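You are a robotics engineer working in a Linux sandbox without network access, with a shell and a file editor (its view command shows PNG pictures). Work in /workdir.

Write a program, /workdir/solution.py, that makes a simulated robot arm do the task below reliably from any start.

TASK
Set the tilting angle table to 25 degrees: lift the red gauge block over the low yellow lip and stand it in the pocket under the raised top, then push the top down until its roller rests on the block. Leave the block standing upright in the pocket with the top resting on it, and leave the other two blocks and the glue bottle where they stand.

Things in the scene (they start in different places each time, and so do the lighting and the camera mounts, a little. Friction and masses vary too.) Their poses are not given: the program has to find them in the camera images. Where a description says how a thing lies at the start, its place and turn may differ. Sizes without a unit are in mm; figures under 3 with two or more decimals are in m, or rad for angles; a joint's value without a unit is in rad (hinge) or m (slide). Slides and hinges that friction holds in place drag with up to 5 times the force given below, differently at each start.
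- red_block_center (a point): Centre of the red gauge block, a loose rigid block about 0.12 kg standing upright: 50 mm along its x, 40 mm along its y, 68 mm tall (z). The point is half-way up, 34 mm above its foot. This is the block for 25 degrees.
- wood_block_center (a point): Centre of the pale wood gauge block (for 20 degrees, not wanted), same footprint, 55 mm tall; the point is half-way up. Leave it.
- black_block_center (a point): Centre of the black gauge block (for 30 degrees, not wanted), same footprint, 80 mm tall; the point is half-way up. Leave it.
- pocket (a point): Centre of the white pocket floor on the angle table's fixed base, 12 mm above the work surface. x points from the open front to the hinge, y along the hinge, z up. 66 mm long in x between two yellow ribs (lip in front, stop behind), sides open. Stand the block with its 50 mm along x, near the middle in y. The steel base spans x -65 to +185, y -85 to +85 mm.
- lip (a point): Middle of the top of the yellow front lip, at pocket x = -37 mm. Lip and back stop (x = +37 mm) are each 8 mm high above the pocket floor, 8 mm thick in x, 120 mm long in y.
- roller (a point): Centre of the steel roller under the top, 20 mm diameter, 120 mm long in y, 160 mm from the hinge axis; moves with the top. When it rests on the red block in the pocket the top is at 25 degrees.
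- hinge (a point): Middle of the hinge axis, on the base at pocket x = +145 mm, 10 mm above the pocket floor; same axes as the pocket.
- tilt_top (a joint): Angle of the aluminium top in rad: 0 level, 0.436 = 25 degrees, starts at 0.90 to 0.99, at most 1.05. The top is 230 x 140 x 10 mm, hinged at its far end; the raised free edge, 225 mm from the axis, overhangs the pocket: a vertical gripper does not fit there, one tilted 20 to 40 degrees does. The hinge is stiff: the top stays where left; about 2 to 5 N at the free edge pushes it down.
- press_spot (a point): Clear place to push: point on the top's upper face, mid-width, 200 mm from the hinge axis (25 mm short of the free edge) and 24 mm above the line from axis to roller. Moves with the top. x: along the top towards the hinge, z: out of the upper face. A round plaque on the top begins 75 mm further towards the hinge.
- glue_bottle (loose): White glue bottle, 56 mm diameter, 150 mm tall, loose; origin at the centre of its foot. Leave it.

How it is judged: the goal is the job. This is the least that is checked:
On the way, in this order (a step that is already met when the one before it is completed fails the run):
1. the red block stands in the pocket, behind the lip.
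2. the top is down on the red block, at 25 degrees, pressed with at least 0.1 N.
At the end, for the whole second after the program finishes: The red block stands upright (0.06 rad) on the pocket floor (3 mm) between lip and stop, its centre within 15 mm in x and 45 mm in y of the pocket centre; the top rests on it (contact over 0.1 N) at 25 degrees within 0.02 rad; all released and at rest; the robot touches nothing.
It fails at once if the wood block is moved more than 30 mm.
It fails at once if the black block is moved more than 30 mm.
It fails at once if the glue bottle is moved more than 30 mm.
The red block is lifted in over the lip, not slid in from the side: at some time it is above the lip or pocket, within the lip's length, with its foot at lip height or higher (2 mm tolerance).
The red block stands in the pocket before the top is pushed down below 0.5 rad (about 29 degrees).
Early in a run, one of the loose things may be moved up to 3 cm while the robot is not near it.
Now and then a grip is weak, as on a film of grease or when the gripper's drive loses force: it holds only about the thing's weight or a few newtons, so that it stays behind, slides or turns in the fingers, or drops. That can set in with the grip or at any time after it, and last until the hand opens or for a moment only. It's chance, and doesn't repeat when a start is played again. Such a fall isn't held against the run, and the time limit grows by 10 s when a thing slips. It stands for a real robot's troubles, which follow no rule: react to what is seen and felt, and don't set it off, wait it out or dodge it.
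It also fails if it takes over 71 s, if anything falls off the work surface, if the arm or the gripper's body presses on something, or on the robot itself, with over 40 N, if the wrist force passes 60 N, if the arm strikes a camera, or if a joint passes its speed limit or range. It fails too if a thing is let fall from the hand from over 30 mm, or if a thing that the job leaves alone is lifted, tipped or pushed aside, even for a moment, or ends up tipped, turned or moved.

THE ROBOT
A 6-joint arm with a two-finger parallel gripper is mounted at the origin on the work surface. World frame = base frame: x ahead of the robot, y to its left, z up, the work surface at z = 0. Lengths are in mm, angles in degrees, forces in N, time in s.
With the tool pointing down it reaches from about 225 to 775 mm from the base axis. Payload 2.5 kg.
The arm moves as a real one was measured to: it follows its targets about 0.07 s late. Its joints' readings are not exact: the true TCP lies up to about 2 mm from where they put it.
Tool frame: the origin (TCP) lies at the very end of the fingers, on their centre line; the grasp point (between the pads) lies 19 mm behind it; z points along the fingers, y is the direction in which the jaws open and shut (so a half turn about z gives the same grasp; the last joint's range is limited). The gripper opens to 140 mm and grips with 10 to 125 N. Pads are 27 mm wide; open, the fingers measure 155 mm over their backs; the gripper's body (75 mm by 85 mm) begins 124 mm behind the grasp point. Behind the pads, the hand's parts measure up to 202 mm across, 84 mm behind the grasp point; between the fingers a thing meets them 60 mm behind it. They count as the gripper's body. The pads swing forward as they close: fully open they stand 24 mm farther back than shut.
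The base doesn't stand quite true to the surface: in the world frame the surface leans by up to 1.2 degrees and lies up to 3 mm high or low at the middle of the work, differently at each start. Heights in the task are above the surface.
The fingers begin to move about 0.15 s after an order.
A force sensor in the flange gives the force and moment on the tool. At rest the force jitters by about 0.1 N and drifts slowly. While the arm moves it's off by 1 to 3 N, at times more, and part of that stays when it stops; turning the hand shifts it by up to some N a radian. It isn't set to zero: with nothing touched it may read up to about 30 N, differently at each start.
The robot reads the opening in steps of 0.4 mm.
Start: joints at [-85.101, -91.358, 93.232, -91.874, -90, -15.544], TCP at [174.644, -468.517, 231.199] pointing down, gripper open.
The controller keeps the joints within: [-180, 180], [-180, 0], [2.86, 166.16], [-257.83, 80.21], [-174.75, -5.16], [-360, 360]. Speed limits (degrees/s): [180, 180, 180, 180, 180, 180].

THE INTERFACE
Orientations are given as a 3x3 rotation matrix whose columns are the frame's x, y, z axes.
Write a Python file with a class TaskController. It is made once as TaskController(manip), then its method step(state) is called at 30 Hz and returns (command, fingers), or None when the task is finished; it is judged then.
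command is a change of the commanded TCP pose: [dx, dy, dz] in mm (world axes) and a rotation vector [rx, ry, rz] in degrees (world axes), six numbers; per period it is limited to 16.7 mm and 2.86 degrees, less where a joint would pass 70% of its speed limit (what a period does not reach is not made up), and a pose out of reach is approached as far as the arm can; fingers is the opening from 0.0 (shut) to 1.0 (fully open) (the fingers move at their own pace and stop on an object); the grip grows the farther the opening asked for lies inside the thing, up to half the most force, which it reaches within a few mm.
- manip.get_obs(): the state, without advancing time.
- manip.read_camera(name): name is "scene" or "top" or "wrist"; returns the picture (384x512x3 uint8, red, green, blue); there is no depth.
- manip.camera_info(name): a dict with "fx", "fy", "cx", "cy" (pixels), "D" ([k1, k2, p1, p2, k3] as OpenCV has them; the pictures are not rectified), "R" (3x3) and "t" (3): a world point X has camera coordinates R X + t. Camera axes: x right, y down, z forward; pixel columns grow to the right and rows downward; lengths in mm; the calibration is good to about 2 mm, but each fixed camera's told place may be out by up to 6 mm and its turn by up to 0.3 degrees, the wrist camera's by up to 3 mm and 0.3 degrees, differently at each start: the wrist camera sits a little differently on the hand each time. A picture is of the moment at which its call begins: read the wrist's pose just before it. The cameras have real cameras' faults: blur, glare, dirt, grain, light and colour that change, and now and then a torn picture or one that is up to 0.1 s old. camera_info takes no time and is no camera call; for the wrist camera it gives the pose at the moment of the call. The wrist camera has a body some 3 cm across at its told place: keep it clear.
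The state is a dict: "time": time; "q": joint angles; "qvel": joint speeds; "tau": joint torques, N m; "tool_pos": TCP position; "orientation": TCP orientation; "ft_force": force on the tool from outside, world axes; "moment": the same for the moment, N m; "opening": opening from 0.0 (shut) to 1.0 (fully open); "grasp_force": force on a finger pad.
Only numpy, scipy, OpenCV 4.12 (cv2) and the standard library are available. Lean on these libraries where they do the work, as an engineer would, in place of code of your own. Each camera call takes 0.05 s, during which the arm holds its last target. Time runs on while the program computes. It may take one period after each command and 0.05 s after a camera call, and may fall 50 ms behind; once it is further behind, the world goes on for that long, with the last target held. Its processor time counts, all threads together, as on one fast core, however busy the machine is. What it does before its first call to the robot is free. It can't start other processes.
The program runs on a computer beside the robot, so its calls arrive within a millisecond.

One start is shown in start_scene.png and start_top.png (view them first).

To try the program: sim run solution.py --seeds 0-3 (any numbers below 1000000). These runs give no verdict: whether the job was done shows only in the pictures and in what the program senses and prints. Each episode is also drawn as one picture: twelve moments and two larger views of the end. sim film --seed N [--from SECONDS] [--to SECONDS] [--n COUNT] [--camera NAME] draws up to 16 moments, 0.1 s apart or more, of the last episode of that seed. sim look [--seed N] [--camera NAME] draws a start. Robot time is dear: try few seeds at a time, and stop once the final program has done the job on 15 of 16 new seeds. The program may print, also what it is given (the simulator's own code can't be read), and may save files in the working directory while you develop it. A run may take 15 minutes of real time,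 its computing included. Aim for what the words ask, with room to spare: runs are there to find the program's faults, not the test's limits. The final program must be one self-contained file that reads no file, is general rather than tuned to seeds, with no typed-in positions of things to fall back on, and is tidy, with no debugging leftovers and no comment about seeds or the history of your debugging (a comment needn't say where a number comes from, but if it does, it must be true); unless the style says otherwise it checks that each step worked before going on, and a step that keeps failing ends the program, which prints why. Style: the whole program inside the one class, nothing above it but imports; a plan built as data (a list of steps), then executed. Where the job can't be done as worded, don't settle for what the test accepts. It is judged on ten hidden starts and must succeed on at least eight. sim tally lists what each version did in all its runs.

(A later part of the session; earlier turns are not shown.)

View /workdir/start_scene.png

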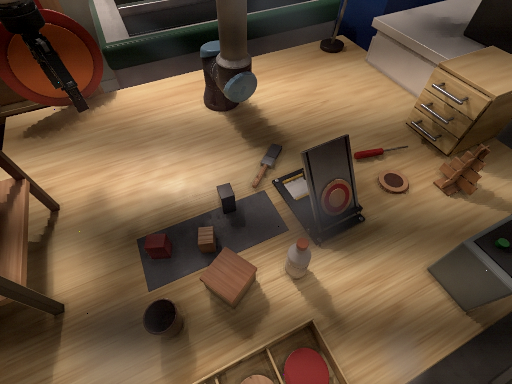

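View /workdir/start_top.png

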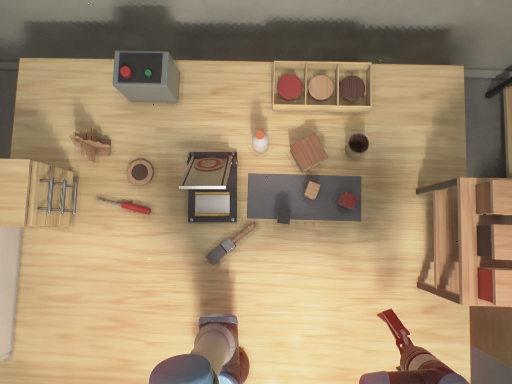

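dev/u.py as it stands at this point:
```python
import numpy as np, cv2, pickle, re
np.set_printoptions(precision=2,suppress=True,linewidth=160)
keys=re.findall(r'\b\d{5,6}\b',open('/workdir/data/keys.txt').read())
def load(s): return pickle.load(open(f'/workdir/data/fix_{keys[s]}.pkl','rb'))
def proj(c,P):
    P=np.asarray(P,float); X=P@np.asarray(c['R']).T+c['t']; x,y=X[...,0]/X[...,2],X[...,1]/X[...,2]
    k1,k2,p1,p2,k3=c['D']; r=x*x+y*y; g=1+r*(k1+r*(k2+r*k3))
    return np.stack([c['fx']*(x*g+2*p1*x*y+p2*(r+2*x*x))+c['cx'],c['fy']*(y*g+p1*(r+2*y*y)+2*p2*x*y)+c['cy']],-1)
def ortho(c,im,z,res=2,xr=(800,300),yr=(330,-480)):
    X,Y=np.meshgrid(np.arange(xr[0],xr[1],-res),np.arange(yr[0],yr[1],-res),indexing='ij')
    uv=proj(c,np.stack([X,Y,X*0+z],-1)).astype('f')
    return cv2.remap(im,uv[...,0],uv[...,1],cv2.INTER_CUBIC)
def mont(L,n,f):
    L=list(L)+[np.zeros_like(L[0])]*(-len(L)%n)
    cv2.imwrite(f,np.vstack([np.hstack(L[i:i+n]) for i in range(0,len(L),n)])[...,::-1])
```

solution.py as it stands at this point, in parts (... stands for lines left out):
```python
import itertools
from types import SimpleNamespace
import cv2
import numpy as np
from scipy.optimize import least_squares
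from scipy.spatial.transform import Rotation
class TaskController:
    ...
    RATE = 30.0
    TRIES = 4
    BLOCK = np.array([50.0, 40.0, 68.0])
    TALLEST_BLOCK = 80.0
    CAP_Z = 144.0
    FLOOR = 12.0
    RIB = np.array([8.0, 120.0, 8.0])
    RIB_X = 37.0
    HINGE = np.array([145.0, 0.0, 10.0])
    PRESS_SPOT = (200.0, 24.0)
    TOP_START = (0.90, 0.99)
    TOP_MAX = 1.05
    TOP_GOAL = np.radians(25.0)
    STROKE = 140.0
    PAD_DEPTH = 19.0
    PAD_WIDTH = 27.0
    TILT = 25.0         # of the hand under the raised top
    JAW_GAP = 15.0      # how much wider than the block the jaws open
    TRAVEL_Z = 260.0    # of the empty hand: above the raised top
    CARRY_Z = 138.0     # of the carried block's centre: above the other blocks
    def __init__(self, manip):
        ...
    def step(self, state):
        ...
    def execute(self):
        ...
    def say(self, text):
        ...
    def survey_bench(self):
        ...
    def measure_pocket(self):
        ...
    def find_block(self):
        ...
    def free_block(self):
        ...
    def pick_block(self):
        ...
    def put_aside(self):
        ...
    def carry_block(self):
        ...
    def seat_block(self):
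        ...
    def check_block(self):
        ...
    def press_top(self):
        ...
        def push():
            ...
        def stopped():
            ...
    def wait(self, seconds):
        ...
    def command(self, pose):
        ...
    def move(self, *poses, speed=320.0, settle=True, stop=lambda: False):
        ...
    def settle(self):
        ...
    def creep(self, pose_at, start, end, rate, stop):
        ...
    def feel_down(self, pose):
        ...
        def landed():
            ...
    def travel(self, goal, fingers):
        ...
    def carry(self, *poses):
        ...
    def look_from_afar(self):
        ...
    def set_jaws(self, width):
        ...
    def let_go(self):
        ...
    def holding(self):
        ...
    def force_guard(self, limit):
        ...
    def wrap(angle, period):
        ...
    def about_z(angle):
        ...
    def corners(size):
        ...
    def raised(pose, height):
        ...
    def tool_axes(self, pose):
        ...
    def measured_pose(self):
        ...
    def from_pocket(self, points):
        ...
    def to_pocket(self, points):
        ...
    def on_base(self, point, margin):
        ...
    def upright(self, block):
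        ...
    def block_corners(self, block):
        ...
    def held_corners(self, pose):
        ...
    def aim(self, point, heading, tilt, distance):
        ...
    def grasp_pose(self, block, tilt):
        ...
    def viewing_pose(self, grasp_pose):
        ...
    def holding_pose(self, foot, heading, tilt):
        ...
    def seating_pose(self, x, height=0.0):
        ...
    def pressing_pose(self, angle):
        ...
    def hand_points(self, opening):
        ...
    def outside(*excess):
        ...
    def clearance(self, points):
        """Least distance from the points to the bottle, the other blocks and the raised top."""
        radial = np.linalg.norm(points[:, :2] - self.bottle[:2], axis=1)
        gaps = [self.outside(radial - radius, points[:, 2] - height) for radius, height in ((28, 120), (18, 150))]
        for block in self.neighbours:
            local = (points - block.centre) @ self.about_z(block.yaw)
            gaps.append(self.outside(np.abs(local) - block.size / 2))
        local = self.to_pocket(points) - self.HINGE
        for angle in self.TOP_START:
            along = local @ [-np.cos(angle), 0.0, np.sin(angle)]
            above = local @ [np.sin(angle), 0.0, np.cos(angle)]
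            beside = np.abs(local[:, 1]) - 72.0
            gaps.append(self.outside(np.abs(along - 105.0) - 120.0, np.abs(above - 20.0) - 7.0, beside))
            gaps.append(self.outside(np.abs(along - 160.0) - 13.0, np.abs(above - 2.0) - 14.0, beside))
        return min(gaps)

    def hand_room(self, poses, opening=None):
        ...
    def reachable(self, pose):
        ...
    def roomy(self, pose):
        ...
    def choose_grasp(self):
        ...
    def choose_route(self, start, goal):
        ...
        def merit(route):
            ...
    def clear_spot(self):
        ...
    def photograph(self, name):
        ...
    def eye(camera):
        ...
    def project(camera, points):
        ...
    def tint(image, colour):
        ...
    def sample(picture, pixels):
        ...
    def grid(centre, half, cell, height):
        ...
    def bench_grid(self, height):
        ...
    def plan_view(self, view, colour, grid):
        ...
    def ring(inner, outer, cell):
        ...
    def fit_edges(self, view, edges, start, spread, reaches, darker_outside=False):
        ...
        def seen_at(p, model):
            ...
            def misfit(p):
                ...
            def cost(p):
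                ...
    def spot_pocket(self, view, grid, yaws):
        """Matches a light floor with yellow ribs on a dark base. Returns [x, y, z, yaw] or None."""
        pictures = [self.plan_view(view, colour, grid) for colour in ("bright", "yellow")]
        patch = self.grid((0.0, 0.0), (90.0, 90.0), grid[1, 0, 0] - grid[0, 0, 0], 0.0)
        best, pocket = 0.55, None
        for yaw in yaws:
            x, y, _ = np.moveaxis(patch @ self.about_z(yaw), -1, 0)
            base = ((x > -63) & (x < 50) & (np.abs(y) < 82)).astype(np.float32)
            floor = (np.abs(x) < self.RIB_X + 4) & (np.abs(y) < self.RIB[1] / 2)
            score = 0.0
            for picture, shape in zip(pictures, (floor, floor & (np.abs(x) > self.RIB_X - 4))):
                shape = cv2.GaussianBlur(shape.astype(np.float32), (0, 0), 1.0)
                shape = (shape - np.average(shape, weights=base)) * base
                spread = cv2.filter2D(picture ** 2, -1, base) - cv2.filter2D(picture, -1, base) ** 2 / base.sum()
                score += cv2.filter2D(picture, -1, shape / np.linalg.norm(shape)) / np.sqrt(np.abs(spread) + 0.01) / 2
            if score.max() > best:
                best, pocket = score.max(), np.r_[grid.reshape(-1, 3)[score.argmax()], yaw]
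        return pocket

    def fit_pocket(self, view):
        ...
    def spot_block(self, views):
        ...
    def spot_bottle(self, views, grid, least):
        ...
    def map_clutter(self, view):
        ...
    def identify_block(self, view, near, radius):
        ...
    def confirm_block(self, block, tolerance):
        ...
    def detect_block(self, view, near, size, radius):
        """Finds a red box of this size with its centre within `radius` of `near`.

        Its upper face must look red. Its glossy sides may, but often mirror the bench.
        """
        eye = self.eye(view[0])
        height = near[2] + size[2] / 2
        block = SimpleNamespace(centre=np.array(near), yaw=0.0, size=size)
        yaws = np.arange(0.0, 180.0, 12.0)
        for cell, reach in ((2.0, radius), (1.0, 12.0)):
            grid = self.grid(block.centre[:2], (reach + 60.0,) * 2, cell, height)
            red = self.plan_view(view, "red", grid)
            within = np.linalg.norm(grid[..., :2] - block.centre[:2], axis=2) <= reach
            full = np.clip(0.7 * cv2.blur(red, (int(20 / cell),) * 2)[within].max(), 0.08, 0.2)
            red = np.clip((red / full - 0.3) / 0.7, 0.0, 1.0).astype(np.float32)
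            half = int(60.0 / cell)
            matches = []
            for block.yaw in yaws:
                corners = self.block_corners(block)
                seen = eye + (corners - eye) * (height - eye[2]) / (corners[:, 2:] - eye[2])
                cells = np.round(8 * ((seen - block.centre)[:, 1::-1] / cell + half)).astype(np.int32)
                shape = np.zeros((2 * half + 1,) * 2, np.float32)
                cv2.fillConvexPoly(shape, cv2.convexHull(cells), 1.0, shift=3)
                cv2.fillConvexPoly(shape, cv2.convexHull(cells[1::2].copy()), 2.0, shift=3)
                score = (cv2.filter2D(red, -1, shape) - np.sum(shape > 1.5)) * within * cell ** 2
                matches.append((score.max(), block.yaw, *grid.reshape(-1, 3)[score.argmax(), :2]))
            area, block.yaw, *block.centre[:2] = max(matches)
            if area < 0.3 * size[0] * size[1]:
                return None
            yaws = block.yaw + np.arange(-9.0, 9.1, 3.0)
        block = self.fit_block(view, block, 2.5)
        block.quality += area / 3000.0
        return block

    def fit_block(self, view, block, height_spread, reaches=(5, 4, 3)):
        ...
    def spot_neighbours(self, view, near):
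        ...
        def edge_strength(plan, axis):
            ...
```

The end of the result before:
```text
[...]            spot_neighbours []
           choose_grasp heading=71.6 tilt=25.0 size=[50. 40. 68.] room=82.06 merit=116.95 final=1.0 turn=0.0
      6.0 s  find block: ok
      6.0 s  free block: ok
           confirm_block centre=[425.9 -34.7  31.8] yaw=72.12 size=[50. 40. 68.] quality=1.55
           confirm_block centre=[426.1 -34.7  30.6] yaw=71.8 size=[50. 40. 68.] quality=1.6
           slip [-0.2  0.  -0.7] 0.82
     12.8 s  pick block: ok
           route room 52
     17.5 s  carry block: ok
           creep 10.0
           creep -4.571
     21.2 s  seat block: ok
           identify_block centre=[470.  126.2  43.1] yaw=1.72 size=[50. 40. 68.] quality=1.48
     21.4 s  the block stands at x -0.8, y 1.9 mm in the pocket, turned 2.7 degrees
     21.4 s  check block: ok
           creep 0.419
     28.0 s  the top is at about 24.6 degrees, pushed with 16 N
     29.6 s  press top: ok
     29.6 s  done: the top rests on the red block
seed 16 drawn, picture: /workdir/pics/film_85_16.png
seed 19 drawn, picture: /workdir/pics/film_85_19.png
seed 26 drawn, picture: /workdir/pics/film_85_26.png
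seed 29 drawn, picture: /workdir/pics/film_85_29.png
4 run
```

```bash
cd /workdir; cp solution.py dev/insp.py; cat >> dev/insp.py <<'E'

_B=TaskController
class TaskController(_B):
    def execute(s):
        yield from super().execute()
        yield from s.wait(1.5)
        yield from s.move(s.pressing_pose(.47)); z=np.array(s.state['ft_force']); F=[]
        def st(): F.append(np.linalg.norm(s.state['ft_force']-z)); return F[-1]>12
        a=yield from s.creep(s.pressing_pose,.47,.39,2/200,st); print(a,np.round(F[-40:],1).tolist())
        yield from s.move(s.raised(s.pose,120)); s.fingers=1.
        p=s.aim(s.from_pocket([0,0,50.]),s.pocket[3]+50,68,150)
        yield from s.move(s.raised(p,130)); yield from s.move(p)
        cv2.imwrite('/workdir/m.png',cv2.resize(s.photograph('wrist')[1].astype('u1')[...,::-1],None,fx=2,fy=2,interpolation=cv2.INTER_CUBIC))
E
sim run dev/insp.py --seeds 41 | tail -9; sed -n 1,400p solution.py; awk 'length>120' solution.py
```

View /workdir/m.png

```text
     20.8 s  seat block: ok
     21.0 s  the block stands at x 0.7, y 1.1 mm in the pocket, turned 0.7 degrees
     21.0 s  check block: ok
     28.2 s  the top is at about 24.3 degrees, pushed with 16 N
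     29.8 s  press top: ok
     29.8 s  done: the top rests on the red block
    0.4176666666666667 [0.8, 0.8, 1.0, 1.2, 1.5, 1.7, 2.1, 2.2, 2.5, 2.7, 3.0, 3.3, 3.5, 3.9, 4.2, 4.5, 4.8, 5.2, 5.2, 5.6, 6.0, 6.2, 6.4, 6.7, 7.1, 7.4, 7.6, 7.9, 8.5, 8.5, 8.8, 9.2, 9.4, 10.0, 10.4, 10.7, 11.1, 11.1, 11.4, 12.2]
seed 41 drawn, picture: /workdir/pics/film_86_41.png
1 run
import itertools
from types import SimpleNamespace

import cv2
import numpy as np
from scipy.optimize import least_squares
from scipy.spatial.transform import Rotation


class TaskController:
    """Sets the angle table to 25 degrees with the red gauge block.

    Lengths are in mm and angles in degrees, except the top's angle (rad).
    A pose is [x, y, z, heading, tilt]: the jaws stay level, and the fingers
    point `tilt` away from straight down, towards `heading`.
    A block has a centre, a yaw and a size (along the yaw, across it, upwards).
    Steps and motions are generators that yield one command per period.
    """

    RATE = 30.0
    TRIES = 4

    BLOCK = np.array([50.0, 40.0, 68.0])
    TALLEST_BLOCK = 80.0
    CAP_Z = 144.0
    FLOOR = 12.0
    RIB = np.array([8.0, 120.0, 8.0])
    RIB_X = 37.0
    HINGE = np.array([145.0, 0.0, 10.0])
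    PRESS_SPOT = (200.0, 24.0)
    TOP_START = (0.90, 0.99)
    TOP_MAX = 1.05
    TOP_GOAL = np.radians(25.0)

    STROKE = 140.0
    PAD_DEPTH = 19.0
    PAD_WIDTH = 27.0

    TILT = 25.0         # of the hand under the raised top
    JAW_GAP = 15.0      # how much wider than the block the jaws open
    TRAVEL_Z = 260.0    # of the empty hand: above the raised top
    CARRY_Z = 138.0     # of the carried block's centre: above the other blocks

    def __init__(self, manip):
        self.manip = manip
        self.state = None
        self.pose = None        # commanded pose
        self.home = None
        self.fingers = 1.0
        self.pocket = None      # [x, y, z, yaw]
        self.bottle = None
        self.clutter = None     # how busy the bench looks around each point
        self.guess = None       # rough place of the red block, None when unknown
        self.block = None
        self.neighbours = []
        self.grasp = None
        self.blocked = []       # grasps whose fingers met something
        self.held = None        # the gripped block's corners in the tool frame
        self.plan = [
            # name, action, step to go back to if it fails
            ("survey bench", self.survey_bench, "survey bench"),
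            ("measure pocket", self.measure_pocket, "survey bench"),
            ("find block", self.find_block, "find block"),
            ("free block", self.free_block, "find block"),
            ("pick block", self.pick_block, "find block"),
            ("carry block", self.carry_block, "find block"),
            ("seat block", self.seat_block, "find block"),
            ("check block", self.check_block, "find block"),
            ("press top", self.press_top, "press top"),
        ]
        self.commands = self.execute()

    def step(self, state):
        self.state = state
        command = next(self.commands, None)
        return None if command is None else (command, self.fingers)

    def execute(self):
        """Runs the plan. A step returns None if it worked, or else what went wrong."""
        self.pose = self.measured_pose()
        self.home = self.pose.copy()
        names = [name for name, _, _ in self.plan]
        failures = dict.fromkeys(names, 0)
        index = 0
        while index < len(self.plan):
            name, action, fallback = self.plan[index]
            fault = yield from action()
            self.say(f"{name}: {fault or 'ok'}")
            if fault is None:
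                index += 1
                continue
            failures[name] += 1
            if failures[name] >= self.TRIES:
                self.say(f"giving up, '{name}' keeps failing: {fault}")
                return
            index = names.index(fallback)
        self.say("done: the top rests on the red block")

    def say(self, text):
        print(f"{self.state['time']:5.1f} s  {text}")

    # ------------------------------------------------------------------ steps

    def survey_bench(self):
        """Finds table, red block and bottle roughly with the fixed cameras."""
        views = yield from self.look_from_afar()
        self.pocket = self.spot_pocket(views[0], self.bench_grid(self.FLOOR), range(-42, 43, 6))
        self.guess = self.spot_block(views)
        self.bottle = self.spot_bottle(views, self.bench_grid(self.CAP_Z), 0.03)
        self.clutter = self.map_clutter(views[0])
        for name, thing in (("angle table", self.pocket), ("red block", self.guess), ("bottle", self.bottle)):
            if thing is None:
                yield from self.wait(1.0)
                return f"the {name} is not in the pictures"

    def measure_pocket(self):
        """Measures the pocket with the hand turned as for placing, so that
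        the wrist camera's mounting error cancels."""
        near = self.aim(self.pocket[:3], self.pocket[3], self.TILT, 110.0)
        far = np.r_[self.from_pocket([-50.0, -70.0, self.TRAVEL_Z - self.FLOOR]), near[3:]]
        yield from self.move(far, settle=False)
        yield from self.move(near)
        pocket = self.fit_pocket(self.photograph("wrist"))
        yield from self.move(far, settle=False)
        if pocket is None:
            return "the pocket's outline does not fit the picture"
        self.pocket = pocket

    def find_block(self):
        """Looks down on the red block and what stands near it, and chooses a grasp."""
        if self.guess is None:
            self.guess = self.spot_block((yield from self.look_from_afar()))
            if self.guess is None:
                return "the fixed cameras do not see the red block"
        for _ in range(3):
            bearing = np.degrees(np.arctan2(self.guess[1], self.guess[0]))
            tilt = self.TILT if self.on_base(self.guess, 30.0) else 15.0
            yield from self.travel(self.aim([*self.guess[:2], 34.0], bearing, tilt, 240.0), fingers=1.0)
            view = self.photograph("wrist")
            self.block = self.identify_block(view, self.guess, 70.0) or self.identify_block(view, self.guess, 180.0)
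            if self.block is None:
                self.guess = None
                return "the red block is not under the wrist camera"
            offset = np.linalg.norm((self.block.centre - self.guess)[:2])
            self.guess = self.block.centre
            if offset < 45.0:
                break
        bottle = self.spot_bottle([view], self.grid(self.bottle[:2], (70.0, 70.0), 1.5, self.CAP_Z), 0.05)
        if bottle is not None:
            self.bottle = bottle
        self.neighbours = self.spot_neighbours(view, self.block.centre)
        self.grasp = self.choose_grasp()
        if self.grasp.room < -3.0:
            return "there is no room for the hand beside the block"

    def free_block(self):
        """If the block is hemmed in or has fallen over, stands it on a clear part of the bench."""
        for _ in range(2):
            if self.grasp.final:
                return None
            fault = (yield from self.pick_block()) or (yield from self.put_aside())
            if fault:
                return fault
            self.grasp = self.choose_grasp()
        if not self.grasp.final:
            return "the block still cannot be gripped for the pocket"

    def pick_block(self):
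        """Grips the block and lifts it a little to see that it comes along."""
        grasp, width = self.grasp, self.grasp.size[1]
        self.fingers = (width + self.JAW_GAP) / self.STROKE
        block = SimpleNamespace(centre=self.block.centre, yaw=grasp.heading, size=grasp.size)
        yield from self.move(self.viewing_pose(self.grasp_pose(block, grasp.tilt)))
        block = self.confirm_block(block, 10.0)
        if block is None:
            return "the block is not where it was seen"
        pose = self.grasp_pose(block, grasp.tilt)
        yield from self.move(self.raised(pose, 65.0), speed=150.0)
        if self.confirm_block(block, 6.0) is None:
            yield from self.move(self.viewing_pose(pose), settle=False)
            return "the block moved as the hand came near"
        if (yield from self.move(pose, speed=65.0, stop=self.force_guard(7.0))):
            self.blocked.append(grasp)
            yield from self.move(self.raised(pose, 65.0), self.viewing_pose(pose), speed=150.0)
            return "the fingers met something on the way down"

        yield from self.set_jaws(0.0)
        before = self.fit_block(self.photograph("wrist"), block, 6.0)
        if not self.holding():
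            yield from self.let_go()
            return "the jaws did not close on the block"
        self.blocked = []
        self.held = (self.block_corners(block) - pose[:3]) @ self.tool_axes(pose)
        lift = np.array([0.0, 0.0, 18.0])
        yield from self.move(self.raised(pose, lift[2]), speed=45.0)
        expected = SimpleNamespace(centre=before.centre + lift, yaw=before.yaw, size=before.size)
        slip = self.fit_block(self.photograph("wrist"), expected, 12.0, (7, 4, 3)).centre - expected.centre
        slipped = grasp.final and (np.linalg.norm(slip[:2]) > 3.5 or slip[2] < -7.0)
        if slipped or not self.holding() or self.state["grasp_force"] < 20.0:
            yield from self.move(pose, speed=30.0, stop=self.force_guard(6.0))
            yield from self.let_go()
            return "the grip is weak"

    def put_aside(self):
        """Sets the gripped block down on a clear spot, turning it upright if the grasp is for that."""
        spot = self.clear_spot()
        tilt = self.grasp.tilt - self.grasp.turn
        goals = [self.holding_pose(spot, self.pose[3] + turn, tilt) for turn in (0, 45, -45, 90, -90, 135, -135)]
        goal = next((pose for pose in goals if self.roomy(pose)), goals[0])
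        fault = yield from self.carry(self.raised(goal, 35.0))
        if fault:
            return fault
        yield from self.feel_down(goal)
        size = self.grasp.size[::-1] if self.grasp.turn else self.grasp.size
        self.block = SimpleNamespace(centre=spot + [0.0, 0.0, size[2] / 2], yaw=goal[3], size=size)
        if size[1] > size[0]:
            self.block.yaw, self.block.size = goal[3] + 90.0, size[[1, 0, 2]]
        self.guess = spot
        yield from self.let_go()

    def carry_block(self):
        """Takes the block to the front of the table and over the lip."""
        return (yield from self.carry(self.seating_pose(-60.0, 70.0), self.seating_pose(0.0, 42.0)))

    def seat_block(self):
        """Lowers the block on to the pocket floor. If it touches early it may
        be on a rib, so it feels for a deeper place before letting go."""
        x = 0.0
        first = yield from self.feel_down(self.seating_pose(x))
        if first > 1.0 and self.holding():
            for x in (7.0, -7.0, 0.0):
                yield from self.move(self.raised(self.pose, 12.0), speed=60.0, settle=False)
                yield from self.move(self.seating_pose(x, first + 12.0), speed=60.0)
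                if (yield from self.feel_down(self.seating_pose(x))) < first - 4.0 or not self.holding():
                    break
        self.guess = self.from_pocket([x, 0.0, 0.0])
        held = self.holding()
        yield from self.let_go()
        if not held:
            return "the block fell out of the hand"

    def check_block(self):
        """Makes sure that the block stands squarely in the pocket."""
        yield from self.settle()
        block = self.identify_block(self.photograph("wrist"), self.guess, 40.0)
        if block is None or not self.upright(block):
            return "the block does not stand in the pocket"
        x, y, _ = self.to_pocket(block.centre)
        turned = self.wrap(block.yaw - self.pocket[3], 180.0)
        self.say(f"the block stands at x {x:.1f}, y {y:.1f} mm in the pocket, turned {turned:.1f} degrees")
        if abs(x) > 10.0 or abs(y) > 30.0 or abs(turned) > 15.0:
            return "the block is not square in the pocket"

    def press_top(self):
        """Pushes the top along its arc with the shut fingers until the block stops it."""
        start, slow, end = self.TOP_MAX + 0.01, self.TOP_GOAL + 0.05, self.TOP_GOAL - 0.06
        yield from self.travel(self.pressing_pose(start), fingers=0.0)
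        zero = np.array(self.state["ft_force"])
        drag = []

        def push():
            return np.linalg.norm(self.state["ft_force"] - zero)

        def stopped():
            drag.append(push())
            return drag[-1] > min(np.median(drag) + 10.0, 46.0)

        arc = [self.pressing_pose(angle) for angle in np.linspace(start, slow, 16)[1:]]
        if (yield from self.move(*arc, speed=55.0, settle=False, stop=lambda: push() > 40.0)):
            fault = "the top jammed on the way down"
        else:
            angle = yield from self.creep(self.pressing_pose, slow, end, 8.0 / self.PRESS_SPOT[0], stopped)
            yield from self.wait(0.3)
            angle += 0.01       # arm and fingers give a little under the push
            self.say(f"the top is at about {np.degrees(angle):.1f} degrees, pushed with {push():.0f} N")
            fault = None if abs(angle - self.TOP_GOAL) < 0.035 else "the top did not stop at 25 degrees"
        yield from self.move(self.raised(self.pose, 8.0), speed=15.0, settle=False)
        yield from self.move(self.raised(self.pose, 70.0))
        return fault

    # ----------------------------------------------------------------- motion

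    def wait(self, seconds):
        for _ in range(round(seconds * self.RATE)):
            yield np.zeros(6)

    def command(self, pose):
        """The command that takes the commanded pose to `pose`."""
        turn = Rotation.from_matrix(self.tool_axes(pose) @ self.tool_axes(self.pose).T)
        shift = pose[:3] - self.pose[:3]
        self.pose = np.array(pose)
        return np.r_[shift, turn.as_rotvec(degrees=True)]

    def move(self, *poses, speed=320.0, settle=True, stop=lambda: False):
        """Moves smoothly through the poses, easing off when a joint runs fast.
        Returns True if `stop` cut the move short."""
        path = np.array([self.pose, *poses])
        legs = np.diff(path, axis=0)
        seconds = np.maximum(np.linalg.norm(legs[:, :3], axis=1) / speed, np.linalg.norm(legs[:, 3:], axis=1) / 80.0)
        marks = np.r_[0.0, np.cumsum(seconds + 1e-9)]
        periods = int(marks[-1] * self.RATE) + 1
        ramp = np.sin(np.linspace(0.0, np.pi, np.clip(periods, 9, 15))[1:-1])
        progress = np.cumsum(np.convolve(np.ones(periods), ramp))
        tick = -1.0
        while tick < len(progress) - 1:
            if stop():
                return True
            tick += np.clip((125.0 - np.abs(self.state["qvel"]).max()) / 35.0, 0.3, 1.0)
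            at = np.interp(tick, np.arange(-1, len(progress)), np.r_[0.0, progress]) / progress[-1] * marks[-1]
            yield self.command(np.array([np.interp(at, marks, column) for column in path.T]))
        if settle:
            yield from self.settle()
        return stop()

    def settle(self):
        """Lets the arm come to rest, and makes up for any motion that the controller clipped."""
        yield from self.wait(0.23)
        goal, actual = self.pose, self.measured_pose()
        actual[3] = goal[3] + self.wrap(actual[3] - goal[3], 360.0)
        if np.abs(actual - goal).max() > 1.5:
            self.pose = actual
            yield from self.move(goal, settle=False)
            yield from self.wait(0.23)

    def creep(self, pose_at, start, end, rate, stop):
        """Follows pose_at(s) at a steady rate until `stop` fires. Returns the s reached."""
        for s in np.linspace(start, end, int(abs(end - start) / rate * self.RATE) + 2):
            yield self.command(pose_at(s))
            if stop():
                break
        return s

    def feel_down(self, pose):
        """Lowers the gripped block until it meets something. Returns the hand's height above `pose`."""
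        zero = self.state["ft_force"][2]

        def landed():
            return self.state["ft_force"][2] > zero + 5.0 or not self.holding()

        height = self.pose[2] - pose[2]
        for end, rate in ((10.0, 30.0), (-14.0, 13.0)):
            if height > end and not landed():
                height = yield from self.creep(lambda h: self.raised(pose, h), height, end, rate, landed)
        return height

    def travel(self, goal, fingers):
        """Takes the empty hand to `goal` over the top of everything."""
        up, over = (self.raised(pose, max(0.0, self.TRAVEL_Z - pose[2])) for pose in (self.pose, goal))
        if up[2] > self.pose[2] + 20.0:
            yield from self.move(up, settle=False)
        self.fingers = fingers
        yield from self.move(over, goal, speed=400.0)

    def carry(self, *poses):
        """Takes the gripped block up, across and down through the poses, watching the grip."""
        up, over = (self.raised(pose, self.CARRY_Z - self.held_corners(pose)[:, 2].mean())
                    for pose in (self.pose, poses[0]))
        if self.on_base(self.block.centre, 0.0):
            up[:3] += self.about_z(self.pocket[3]) @ [-60.0, 0.0, 0.0]      # out from under the top
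        for path, speed in (([up], 130.0), (self.choose_route(up, over), 200.0), (poses, 110.0)):
            if (yield from self.move(*path, speed=speed, settle=False, stop=lambda: not self.holding())):
                self.guess = self.held_corners(self.measured_pose()).mean(axis=0)
                yield from self.let_go()
                return "the block fell out of the hand"
        yield from self.settle()

    def look_from_afar(self):
        """Takes the arm out of the way and returns the fixed cameras' views."""
        if np.abs(self.pose - self.home).max() > 1.0:
            yield from self.travel(self.home, fingers=1.0)
        return [self.photograph(name) for name in ("top", "scene")]

    def set_jaws(self, width):
        """Sends the fingers to a width and waits until they stop."""
        self.fingers = width / self.STROKE
        yield from self.wait(0.3)
        for _ in range(15):
            before = self.state["opening"]
            yield from self.wait(0.1)
            if abs(self.state["opening"] - before) < 0.004:
                break

    def let_go(self):
        """Opens the jaws and backs out, along the fingers as far as there is room."""
        yield from self.set_jaws(self.grasp.size[1] + self.JAW_GAP)
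        back = self.aim(self.pose[:3], *self.pose[3:], 110.0)
        up = self.raised(self.pose, 100.0)
        out = max(back, up, key=lambda pose: min(self.hand_room([(self.pose + pose) / 2, pose]), 20.0))
        yield from self.move(out, speed=200.0, settle=False)

    def holding(self):
        return abs(self.state["opening"] * self.STROKE - self.grasp.size[1]) < 5.0

    def force_guard(self, limit):
        """A test for whether the wrist force has changed by `limit` from now."""
        zero = np.array(self.state["ft_force"])
        return lambda: np.linalg.norm(self.state["ft_force"] - zero) > limit

    # --------------------------------------------------------------- geometry
```

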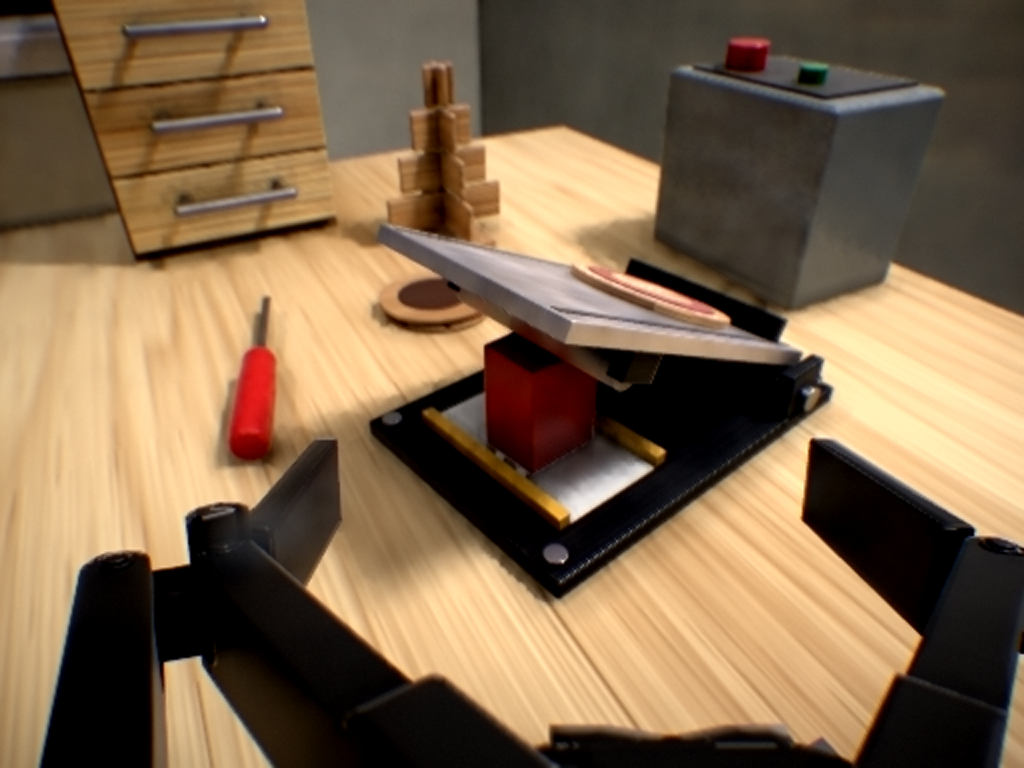

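```bash
cd /workdir; python3 - <<'E'
s=open('solution.py').read()
def rep(a,b):
    global s
    assert s.count(a)==1,(s.count(a),a); s=s.replace(a,b)
a=s.index("        x = 0.0\n        first ="); b=s.index("        self.guess = self.from_pocket([x, 0.0, 0.0])")
s=s[:a]+'''        touches = {}

        def probe(x):
            if touches:
                yield from self.move(self.raised(self.pose, 12.0), speed=60.0, settle=False)
                yield from self.move(np.r_[self.seating_pose(x)[:2], self.pose[2:]], speed=60.0)
            touches[x] = yield from self.feel_down(self.seating_pose(x))

        for x in (0.0, 7.0, -7.0):
            yield from probe(x)
            if touches[x] < 1.0 or not self.holding():
                break
        else:
            x = min(touches, key=lambda place: touches[place] + 0.5 * abs(place))
            yield from probe(x)
'''+s[b:]
rep("""        for end, rate in ((10.0, 30.0), (-14.0, 13.0)):
            if height > end and not landed():
                height = yield from self.creep(lambda h: self.raised(pose, h), height, end, rate, landed)
""","""        while height > -14.0 and not landed():
            end, rate = (10.0, 30.0) if height > 10.0 else (-14.0, 13.0)
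            height = yield from self.creep(lambda h: self.raised(pose, h), height, end, rate, landed)
            if landed():
                yield from self.wait(0.1)       # a real contact lasts
""")
rep("""            for block.yaw in yaws:
                corners = self.block_corners(block)
""","""            for yaw in yaws:
                corners = self.corners(size) @ self.about_z(yaw).T + block.centre
""")
rep("matches.append((score.max(), block.yaw,","matches.append((score.max(), yaw,")
rep("""        gaps = [self.outside(radial - radius, points[:, 2] - height) for radius, height in ((28, 120), (18, 150))]
""","""        gaps = [self.outside(radial - 28.0, points[:, 2] - 120.0),      # the bottle's body
                self.outside(radial - 18.0, points[:, 2] - 150.0)]      # and its cap
""")
rep("""        for angle in self.TOP_START:
""","""        for angle in self.TOP_START:                                    # plate and roller
""")
rep("    CAP_Z = 144.0\n","    CAP_Z = 144.0       # of the middle of the bottle's cap\n")
open('solution.py','w').write(s)
E
sim run solution.py --seeds 100-107 | grep -v ": ok"
```

```text
seed 100: ran (32.42 s, 0.91 s of it while the program computed)
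  peaks (forces smoothed over 0.04 s; joint_speed as a share of its limit): {'wrist_N': 15.16, 'joint_speed': 0.61}
  printed:
     23.4 s  the block stands at x 4.9, y 1.2 mm in the pocket, turned 1.4 degrees
     29.5 s  the top is at about 25.3 degrees, pushed with 15 N
     31.1 s  done: the top rests on the red block
seed 101: ran (51.1 s, 0.88 s of it while the program computed)
  peaks (forces smoothed over 0.04 s; joint_speed as a share of its limit): {'wrist_N': 17.88, 'joint_speed': 0.63}
  printed:
     41.0 s  the block stands at x 1.3, y 1.3 mm in the pocket, turned 0.0 degrees
     48.2 s  the top is at about 24.2 degrees, pushed with 15 N
     49.8 s  done: the top rests on the red block
seed 102: ran (36.37 s, 0.88 s of it while the program computed)
  peaks (forces smoothed over 0.04 s; joint_speed as a share of its limit): {'wrist_N': 17.09, 'joint_speed': 0.56}
  printed:
     27.2 s  the block stands at x 3.0, y 0.6 mm in the pocket, turned -1.2 degrees
     33.4 s  the top is at about 25.1 degrees, pushed with 17 N
     35.1 s  done: the top rests on the red block
seed 103: ran (30.54 s, 0.92 s of it while the program computed)
  peaks (forces smoothed over 0.04 s; joint_speed as a share of its limit): {'wrist_N': 15.7, 'joint_speed': 0.54}
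  printed:
     21.2 s  the block stands at x 0.2, y -0.3 mm in the pocket, turned -0.3 degrees
     27.6 s  the top is at about 24.7 degrees, pushed with 15 N
     29.2 s  done: the top rests on the red block
seed 104: ran (31.08 s, 1.0 s of it while the program computed)
  peaks (forces smoothed over 0.04 s; joint_speed as a share of its limit): {'wrist_N': 15.78, 'joint_speed': 0.62}
  printed:
     22.0 s  the block stands at x 0.6, y 1.2 mm in the pocket, turned -1.3 degrees
     28.1 s  the top is at about 25.4 degrees, pushed with 15 N
     29.8 s  done: the top rests on the red block
seed 105: ran (59.38 s, 1.9 s of it while the program computed)
  peaks (forces smoothed over 0.04 s; joint_speed as a share of its limit): {'wrist_N': 14.98, 'joint_speed': 0.65}
  printed:
     16.6 s  pick block: the grip is weak
     28.9 s  pick block: the grip is weak
     50.1 s  the block stands at x 0.6, y -1.5 mm in the pocket, turned 1.2 degrees
     56.5 s  the top is at about 25.1 degrees, pushed with 15 N
     58.1 s  done: the top rests on the red block
seed 106: ran (30.59 s, 1.04 s of it while the program computed)
  peaks (forces smoothed over 0.04 s; joint_speed as a share of its limit): {'wrist_N': 15.37, 'joint_speed': 0.59}
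  printed:
     21.0 s  the block stands at x 0.5, y 0.4 mm in the pocket, turned 0.1 degrees
     27.7 s  the top is at about 24.3 degrees, pushed with 16 N
     29.3 s  done: the top rests on the red block
seed 107: ran (31.15 s, 1.07 s of it while the program computed)
  peaks (forces smoothed over 0.04 s; joint_speed as a share of its limit): {'wrist_N': 16.67, 'joint_speed': 0.61}
  printed:
     21.8 s  the block stands at x 0.3, y 0.8 mm in the pocket, turned 0.9 degrees
     28.2 s  the top is at about 24.9 degrees, pushed with 16 N
     29.9 s  done: the top rests on the red block
seed 100 drawn, picture: /workdir/pics/film_94_100.png
seed 101 drawn, picture: /workdir/pics/film_94_101.png
seed 102 drawn, picture: /workdir/pics/film_94_102.png
seed 103 drawn, picture: /workdir/pics/film_94_103.png
seed 104 drawn, picture: /workdir/pics/film_94_104.png
seed 105 drawn, picture: /workdir/pics/film_94_105.png
seed 106 drawn, picture: /workdir/pics/film_94_106.png
seed 107 drawn, picture: /workdir/pics/film_94_107.png
8 run
```

```bash
cd /workdir; python3 dev/mk.py; sim run dev/run.py --seeds 100,101,102,105 2>&1 | cut -c1-170 | grep -v -E "survey|measure|check block|press top|done|drawn"
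```

View /workdir/pics/film_94_101.png

```text
seed 100: ran (30.73 s, 1.02 s of it while the program computed)
  peaks (forces smoothed over 0.04 s; joint_speed as a share of its limit): {'wrist_N': 15.22, 'joint_speed': 0.61}
  printed:
    key 123700
           fit_pocket [635.8 126.1  11.8  -7.3]
           identify_block centre=[594.3 -89.9  33.7] yaw=79.39 size=[50. 40. 68.] quality=1.7
           spot_neighbours []
           choose_grasp heading=79.39 tilt=25.0 size=[50. 40. 68.] room=71.57 merit=116.44 final=1.0 turn=0.0
      6.5 s  find block: ok
      6.5 s  free block: ok
           confirm_block centre=[596.1 -92.9  33.3] yaw=77.32 size=[50. 40. 68.] quality=1.42
           confirm_block centre=[596.1 -94.5  32.3] yaw=78.3 size=[50. 40. 68.] quality=1.63
           slip [-0.1  0.2 -1.4] 0.81
     13.5 s  pick block: ok
           route room 47
     17.8 s  carry block: ok
           creep 10.0
           creep -1.571
     21.4 s  seat block: ok
           identify_block centre=[634.7 127.7  44.7] yaw=172.91 size=[50. 40. 68.] quality=1.32
     21.6 s  the block stands at x -1.4, y 1.5 mm in the pocket, turned 0.2 degrees
           creep 0.432
     27.8 s  the top is at about 25.3 degrees, pushed with 15 N
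seed 101: ran (51.91 s, 0.96 s of it while the program computed)
  peaks (forces smoothed over 0.04 s; joint_speed as a share of its limit): {'wrist_N': 24.49, 'joint_speed': 0.63}
  printed:
    key 103214
           fit_pocket [637.6  91.9  12.1   7.2]
           identify_block centre=[ 526.2 -238.8   33.5] yaw=164.76 size=[50. 40. 68.] quality=1.61
           spot_neighbours ['centre=[ 486.9 -318.9   40. ] yaw=142.5 size=[50. 40. 80.]', 'centre=[ 507.3 -284.2   40. ] yaw=60.0 size=[50. 40. 80.]']
           choose_grasp heading=-105.24 tilt=5.0 size=[40. 50. 68.] room=5.75 merit=0.87 final=0.0 turn=0.0
      6.7 s  find block: ok
           confirm_block centre=[ 530.9 -237.    31.9] yaw=-108.97 size=[40. 50. 68.] quality=1.64
           confirm_block centre=[ 531.2 -236.8   29.5] yaw=-107.7 size=[40. 50. 68.] quality=1.61
           slip [-0.2  0.   0.1] 0.91
           clear_spot [ 403. -213.    0.]
           route room 57
           creep 10.0
           creep -7.143
           creep -13.143
           choose_grasp heading=-18.97 tilt=25.0 size=[50. 40. 68.] room=75.67 merit=117.68 final=1.0 turn=0.0
     21.5 s  free block: ok
           confirm_block centre=[ 397.4 -213.1   33.9] yaw=-19.06 size=[50. 40. 68.] quality=1.53
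           confirm_block centre=[ 399.1 -213.9   31.4] yaw=-19.0 size=[50. 40. 68.] quality=1.53
           slip [-0.2  0.5 -1.4] 0.78
     27.8 s  pick block: ok
           route room 68
     32.7 s  carry block: ok
           creep 10.0
           creep 1.857
           creep 10.0
           creep 9.571
           creep 10.0
           creep 1.857
           creep 10.0
           creep 1.857
     41.6 s  seat block: ok
           identify_block centre=[640.1  93.6  44.2] yaw=7.51 size=[50. 40. 68.] quality=1.39
     41.8 s  the block stands at x 2.7, y 1.3 mm in the pocket, turned 0.3 degrees
           creep 0.412
     49.0 s  the top is at about 24.2 degrees, pushed with 15 N
seed 102: ran (36.41 s, 0.92 s of it while the program computed)
  peaks (forces smoothed over 0.04 s; joint_speed as a share of its limit): {'wrist_N': 16.37, 'joint_speed': 0.56}
  printed:
    key 111272
           fit_pocket [514.1  25.8  11.   -0.7]
           identify_block centre=[ 470.9 -336.7   33.9] yaw=64.71 size=[50. 40. 68.] quality=1.47
           spot_neighbours []
           choose_grasp heading=64.71 tilt=25.0 size=[50. 40. 68.] room=273.3 merit=116.71 final=1.0 turn=0.0
      6.3 s  find block: ok
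      6.3 s  free block: ok
           confirm_block centre=[ 468.1 -337.3   32.7] yaw=66.44 size=[50. 40. 68.] quality=1.45
           confirm_block centre=[ 468.7 -336.3   30.2] yaw=66.85 size=[50. 40. 68.] quality=1.56
           slip [-0.   0.3 -1. ] 0.71
     13.4 s  pick block: ok
           route room 62
     18.3 s  carry block: ok
           creep 10.0
           creep 3.143
           creep 10.0
           creep 10.0
           creep 10.0
           creep 3.143
           creep 10.0
           creep 3.143
     27.0 s  seat block: ok
           identify_block centre=[517.1  26.3  43.7] yaw=-2.11 size=[50. 40. 68.] quality=1.49
     27.2 s  the block stands at x 3.0, y 0.5 mm in the pocket, turned -1.4 degrees
           creep 0.428
     33.5 s  the top is at about 25.1 degrees, pushed with 16 N
seed 105: ran (32.96 s, 1.07 s of it while the program computed)
  peaks (forces smoothed over 0.04 s; joint_speed as a share of its limit): {'wrist_N': 15.6, 'joint_speed': 0.61}
  printed:
    key 97992
           fit_pocket [606.2 231.9  15.1   5.2]
           identify_block centre=[ 586.4 -305.1   34.1] yaw=6.84 size=[50. 40. 68.] quality=1.7
           spot_neighbours []
           choose_grasp heading=6.84 tilt=25.0 size=[50. 40. 68.] room=204.02 merit=119.25 final=1.0 turn=0.0
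      7.6 s  find block: ok
      7.6 s  free block: ok
           confirm_block centre=[ 588.7 -305.9   33.9] yaw=6.89 size=[50. 40. 68.] quality=1.71
           confirm_block centre=[ 588.  -306.2   33.4] yaw=7.76 size=[50. 40. 68.] quality=1.67
           slip [ 0.4 -0.2 -3.6] 0.67
     13.9 s  pick block: ok
           route room 68
     19.6 s  carry block: ok
           creep 10.0
           creep -5.0
     23.4 s  seat block: ok
           identify_block centre=[605.9 230.4  47.5] yaw=5.4 size=[50. 40. 68.] quality=1.54
     23.7 s  the block stands at x -0.5, y -1.5 mm in the pocket, turned 0.2 degrees
           creep 0.427
     30.0 s  the top is at about 25.0 degrees, pushed with 15 N
4 run
```

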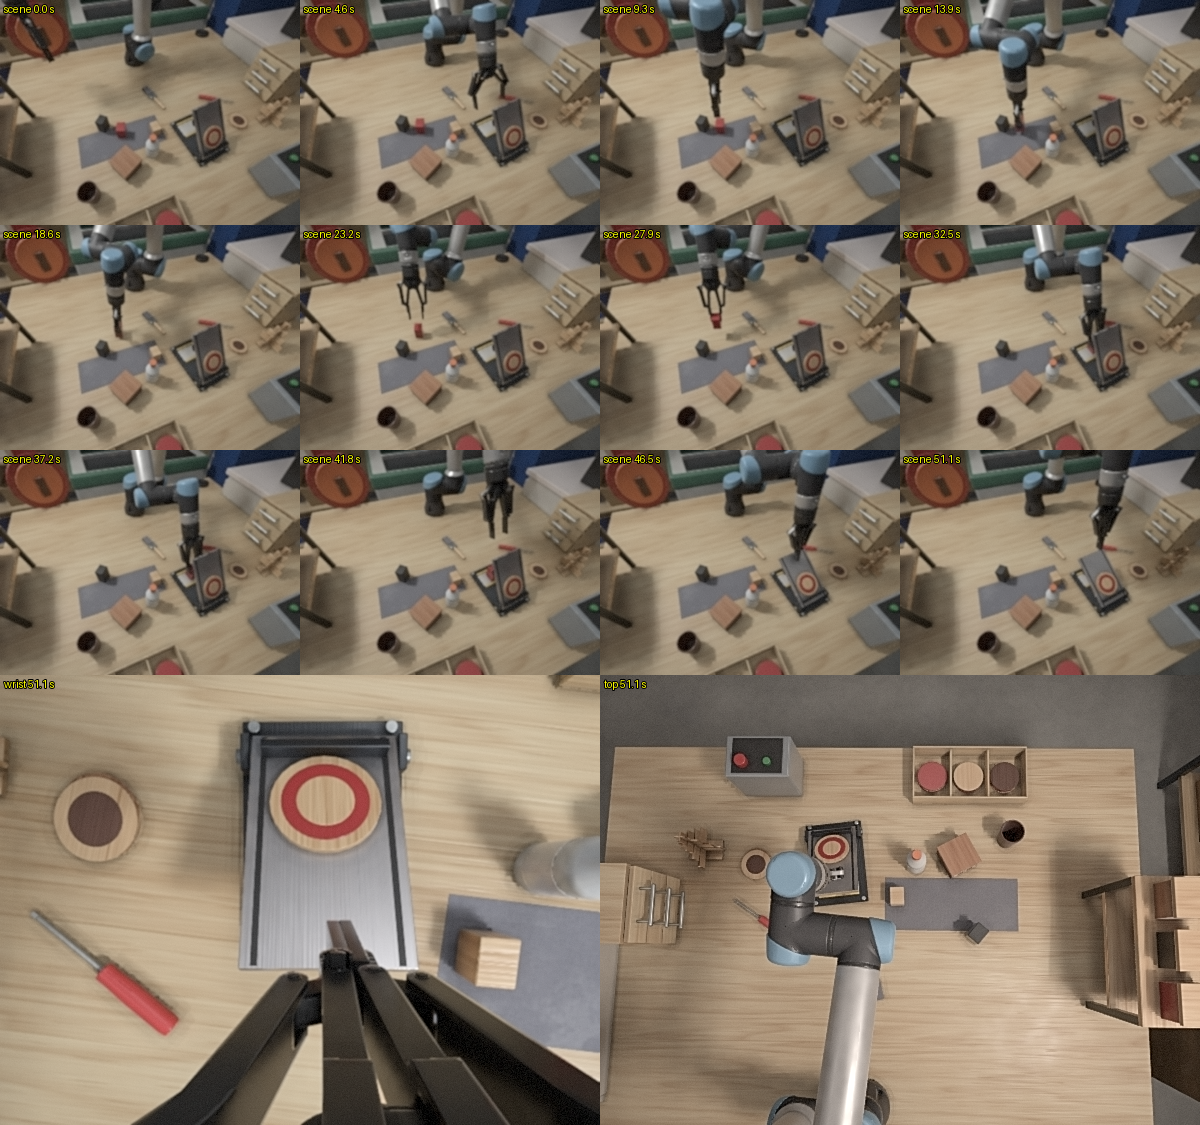

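```bash
cd /workdir/dev; python3 -c "
from u import *
L=[]
for k,ii in ((97992,(6,7)),(133156,(-3,-2)),(111272,(6,7))):
    S,tr=pickle.load(open(f'../data/r_{k}.pkl','rb'))
    for i in ii: L.append(cv2.resize(S[i][3][1][160:320,190:390],None,fx=3,fy=3,interpolation=cv2.INTER_CUBIC))
mont(L[::2]+L[1::2],3,'../m.png')
S,tr=pickle.load(open('../data/r_103214.pkl','rb')); i=np.where((tr[:,0]>19.2)&(tr[:,0]<20.8))[0]; print(tr[i][::2,[0,3,4,5,6,7,8]])
"
```

View /workdir/m.png

View /workdir/pics/film_94_105.png

```text
[[19.23 27.83  6.49 -9.18 -3.55 49.15 32.66]
 [19.29 27.11  5.4  -7.95  1.44 49.15 33.49]
 [19.36 26.35  5.42 -7.95  1.66 49.15 34.21]
 [19.43 25.54  5.48 -8.32  1.54 49.15 34.98]
 [19.49 25.15  5.74 -8.27  1.71 49.15 35.33]
 [19.56 25.1   5.58 -8.17  1.78 49.15 32.95]
 [19.62 24.64  5.47 -7.92  1.46 49.15 32.76]
 [19.69 23.82  5.63 -7.7   1.46 49.15 32.73]
 [19.76 22.96  5.49 -8.01  1.62 49.15 32.73]
 [19.82 22.1   5.67 -7.88  1.82 49.15 32.73]
 [19.89 21.24  5.76 -8.04  1.34 49.15 32.73]
 [19.96 20.38  5.52 -7.88  1.47 49.15 32.73]
 [20.02 20.13  1.   -3.87 22.14 48.77 63.11]
 [20.09 20.12  1.08 -4.35 21.58 48.77 63.11]
 [20.16 20.13  0.96 -4.22 20.84 48.77 63.09]
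 [20.23 20.13  1.07 -4.42 20.53 48.77 63.06]
 [20.29 19.46  6.38 -8.64 -2.54 58.67  0.  ]
 [20.36 19.04  6.95 -8.63 -2.33 64.77  0.  ]
 [20.43 18.96  6.66 -8.49 -2.5  65.15  0.  ]
 [20.49 18.94  7.   -8.54 -2.38 65.15  0.  ]
 [20.56 19.    6.84 -8.53 -2.62 65.15  0.  ]
 [20.62 19.78  6.78 -8.22 -2.86 65.15  0.  ]
 [20.69 22.31  6.43 -8.79 -3.08 65.15  0.  ]
 [20.76 27.38  7.11 -8.59 -3.94 65.15  0.  ]]
```

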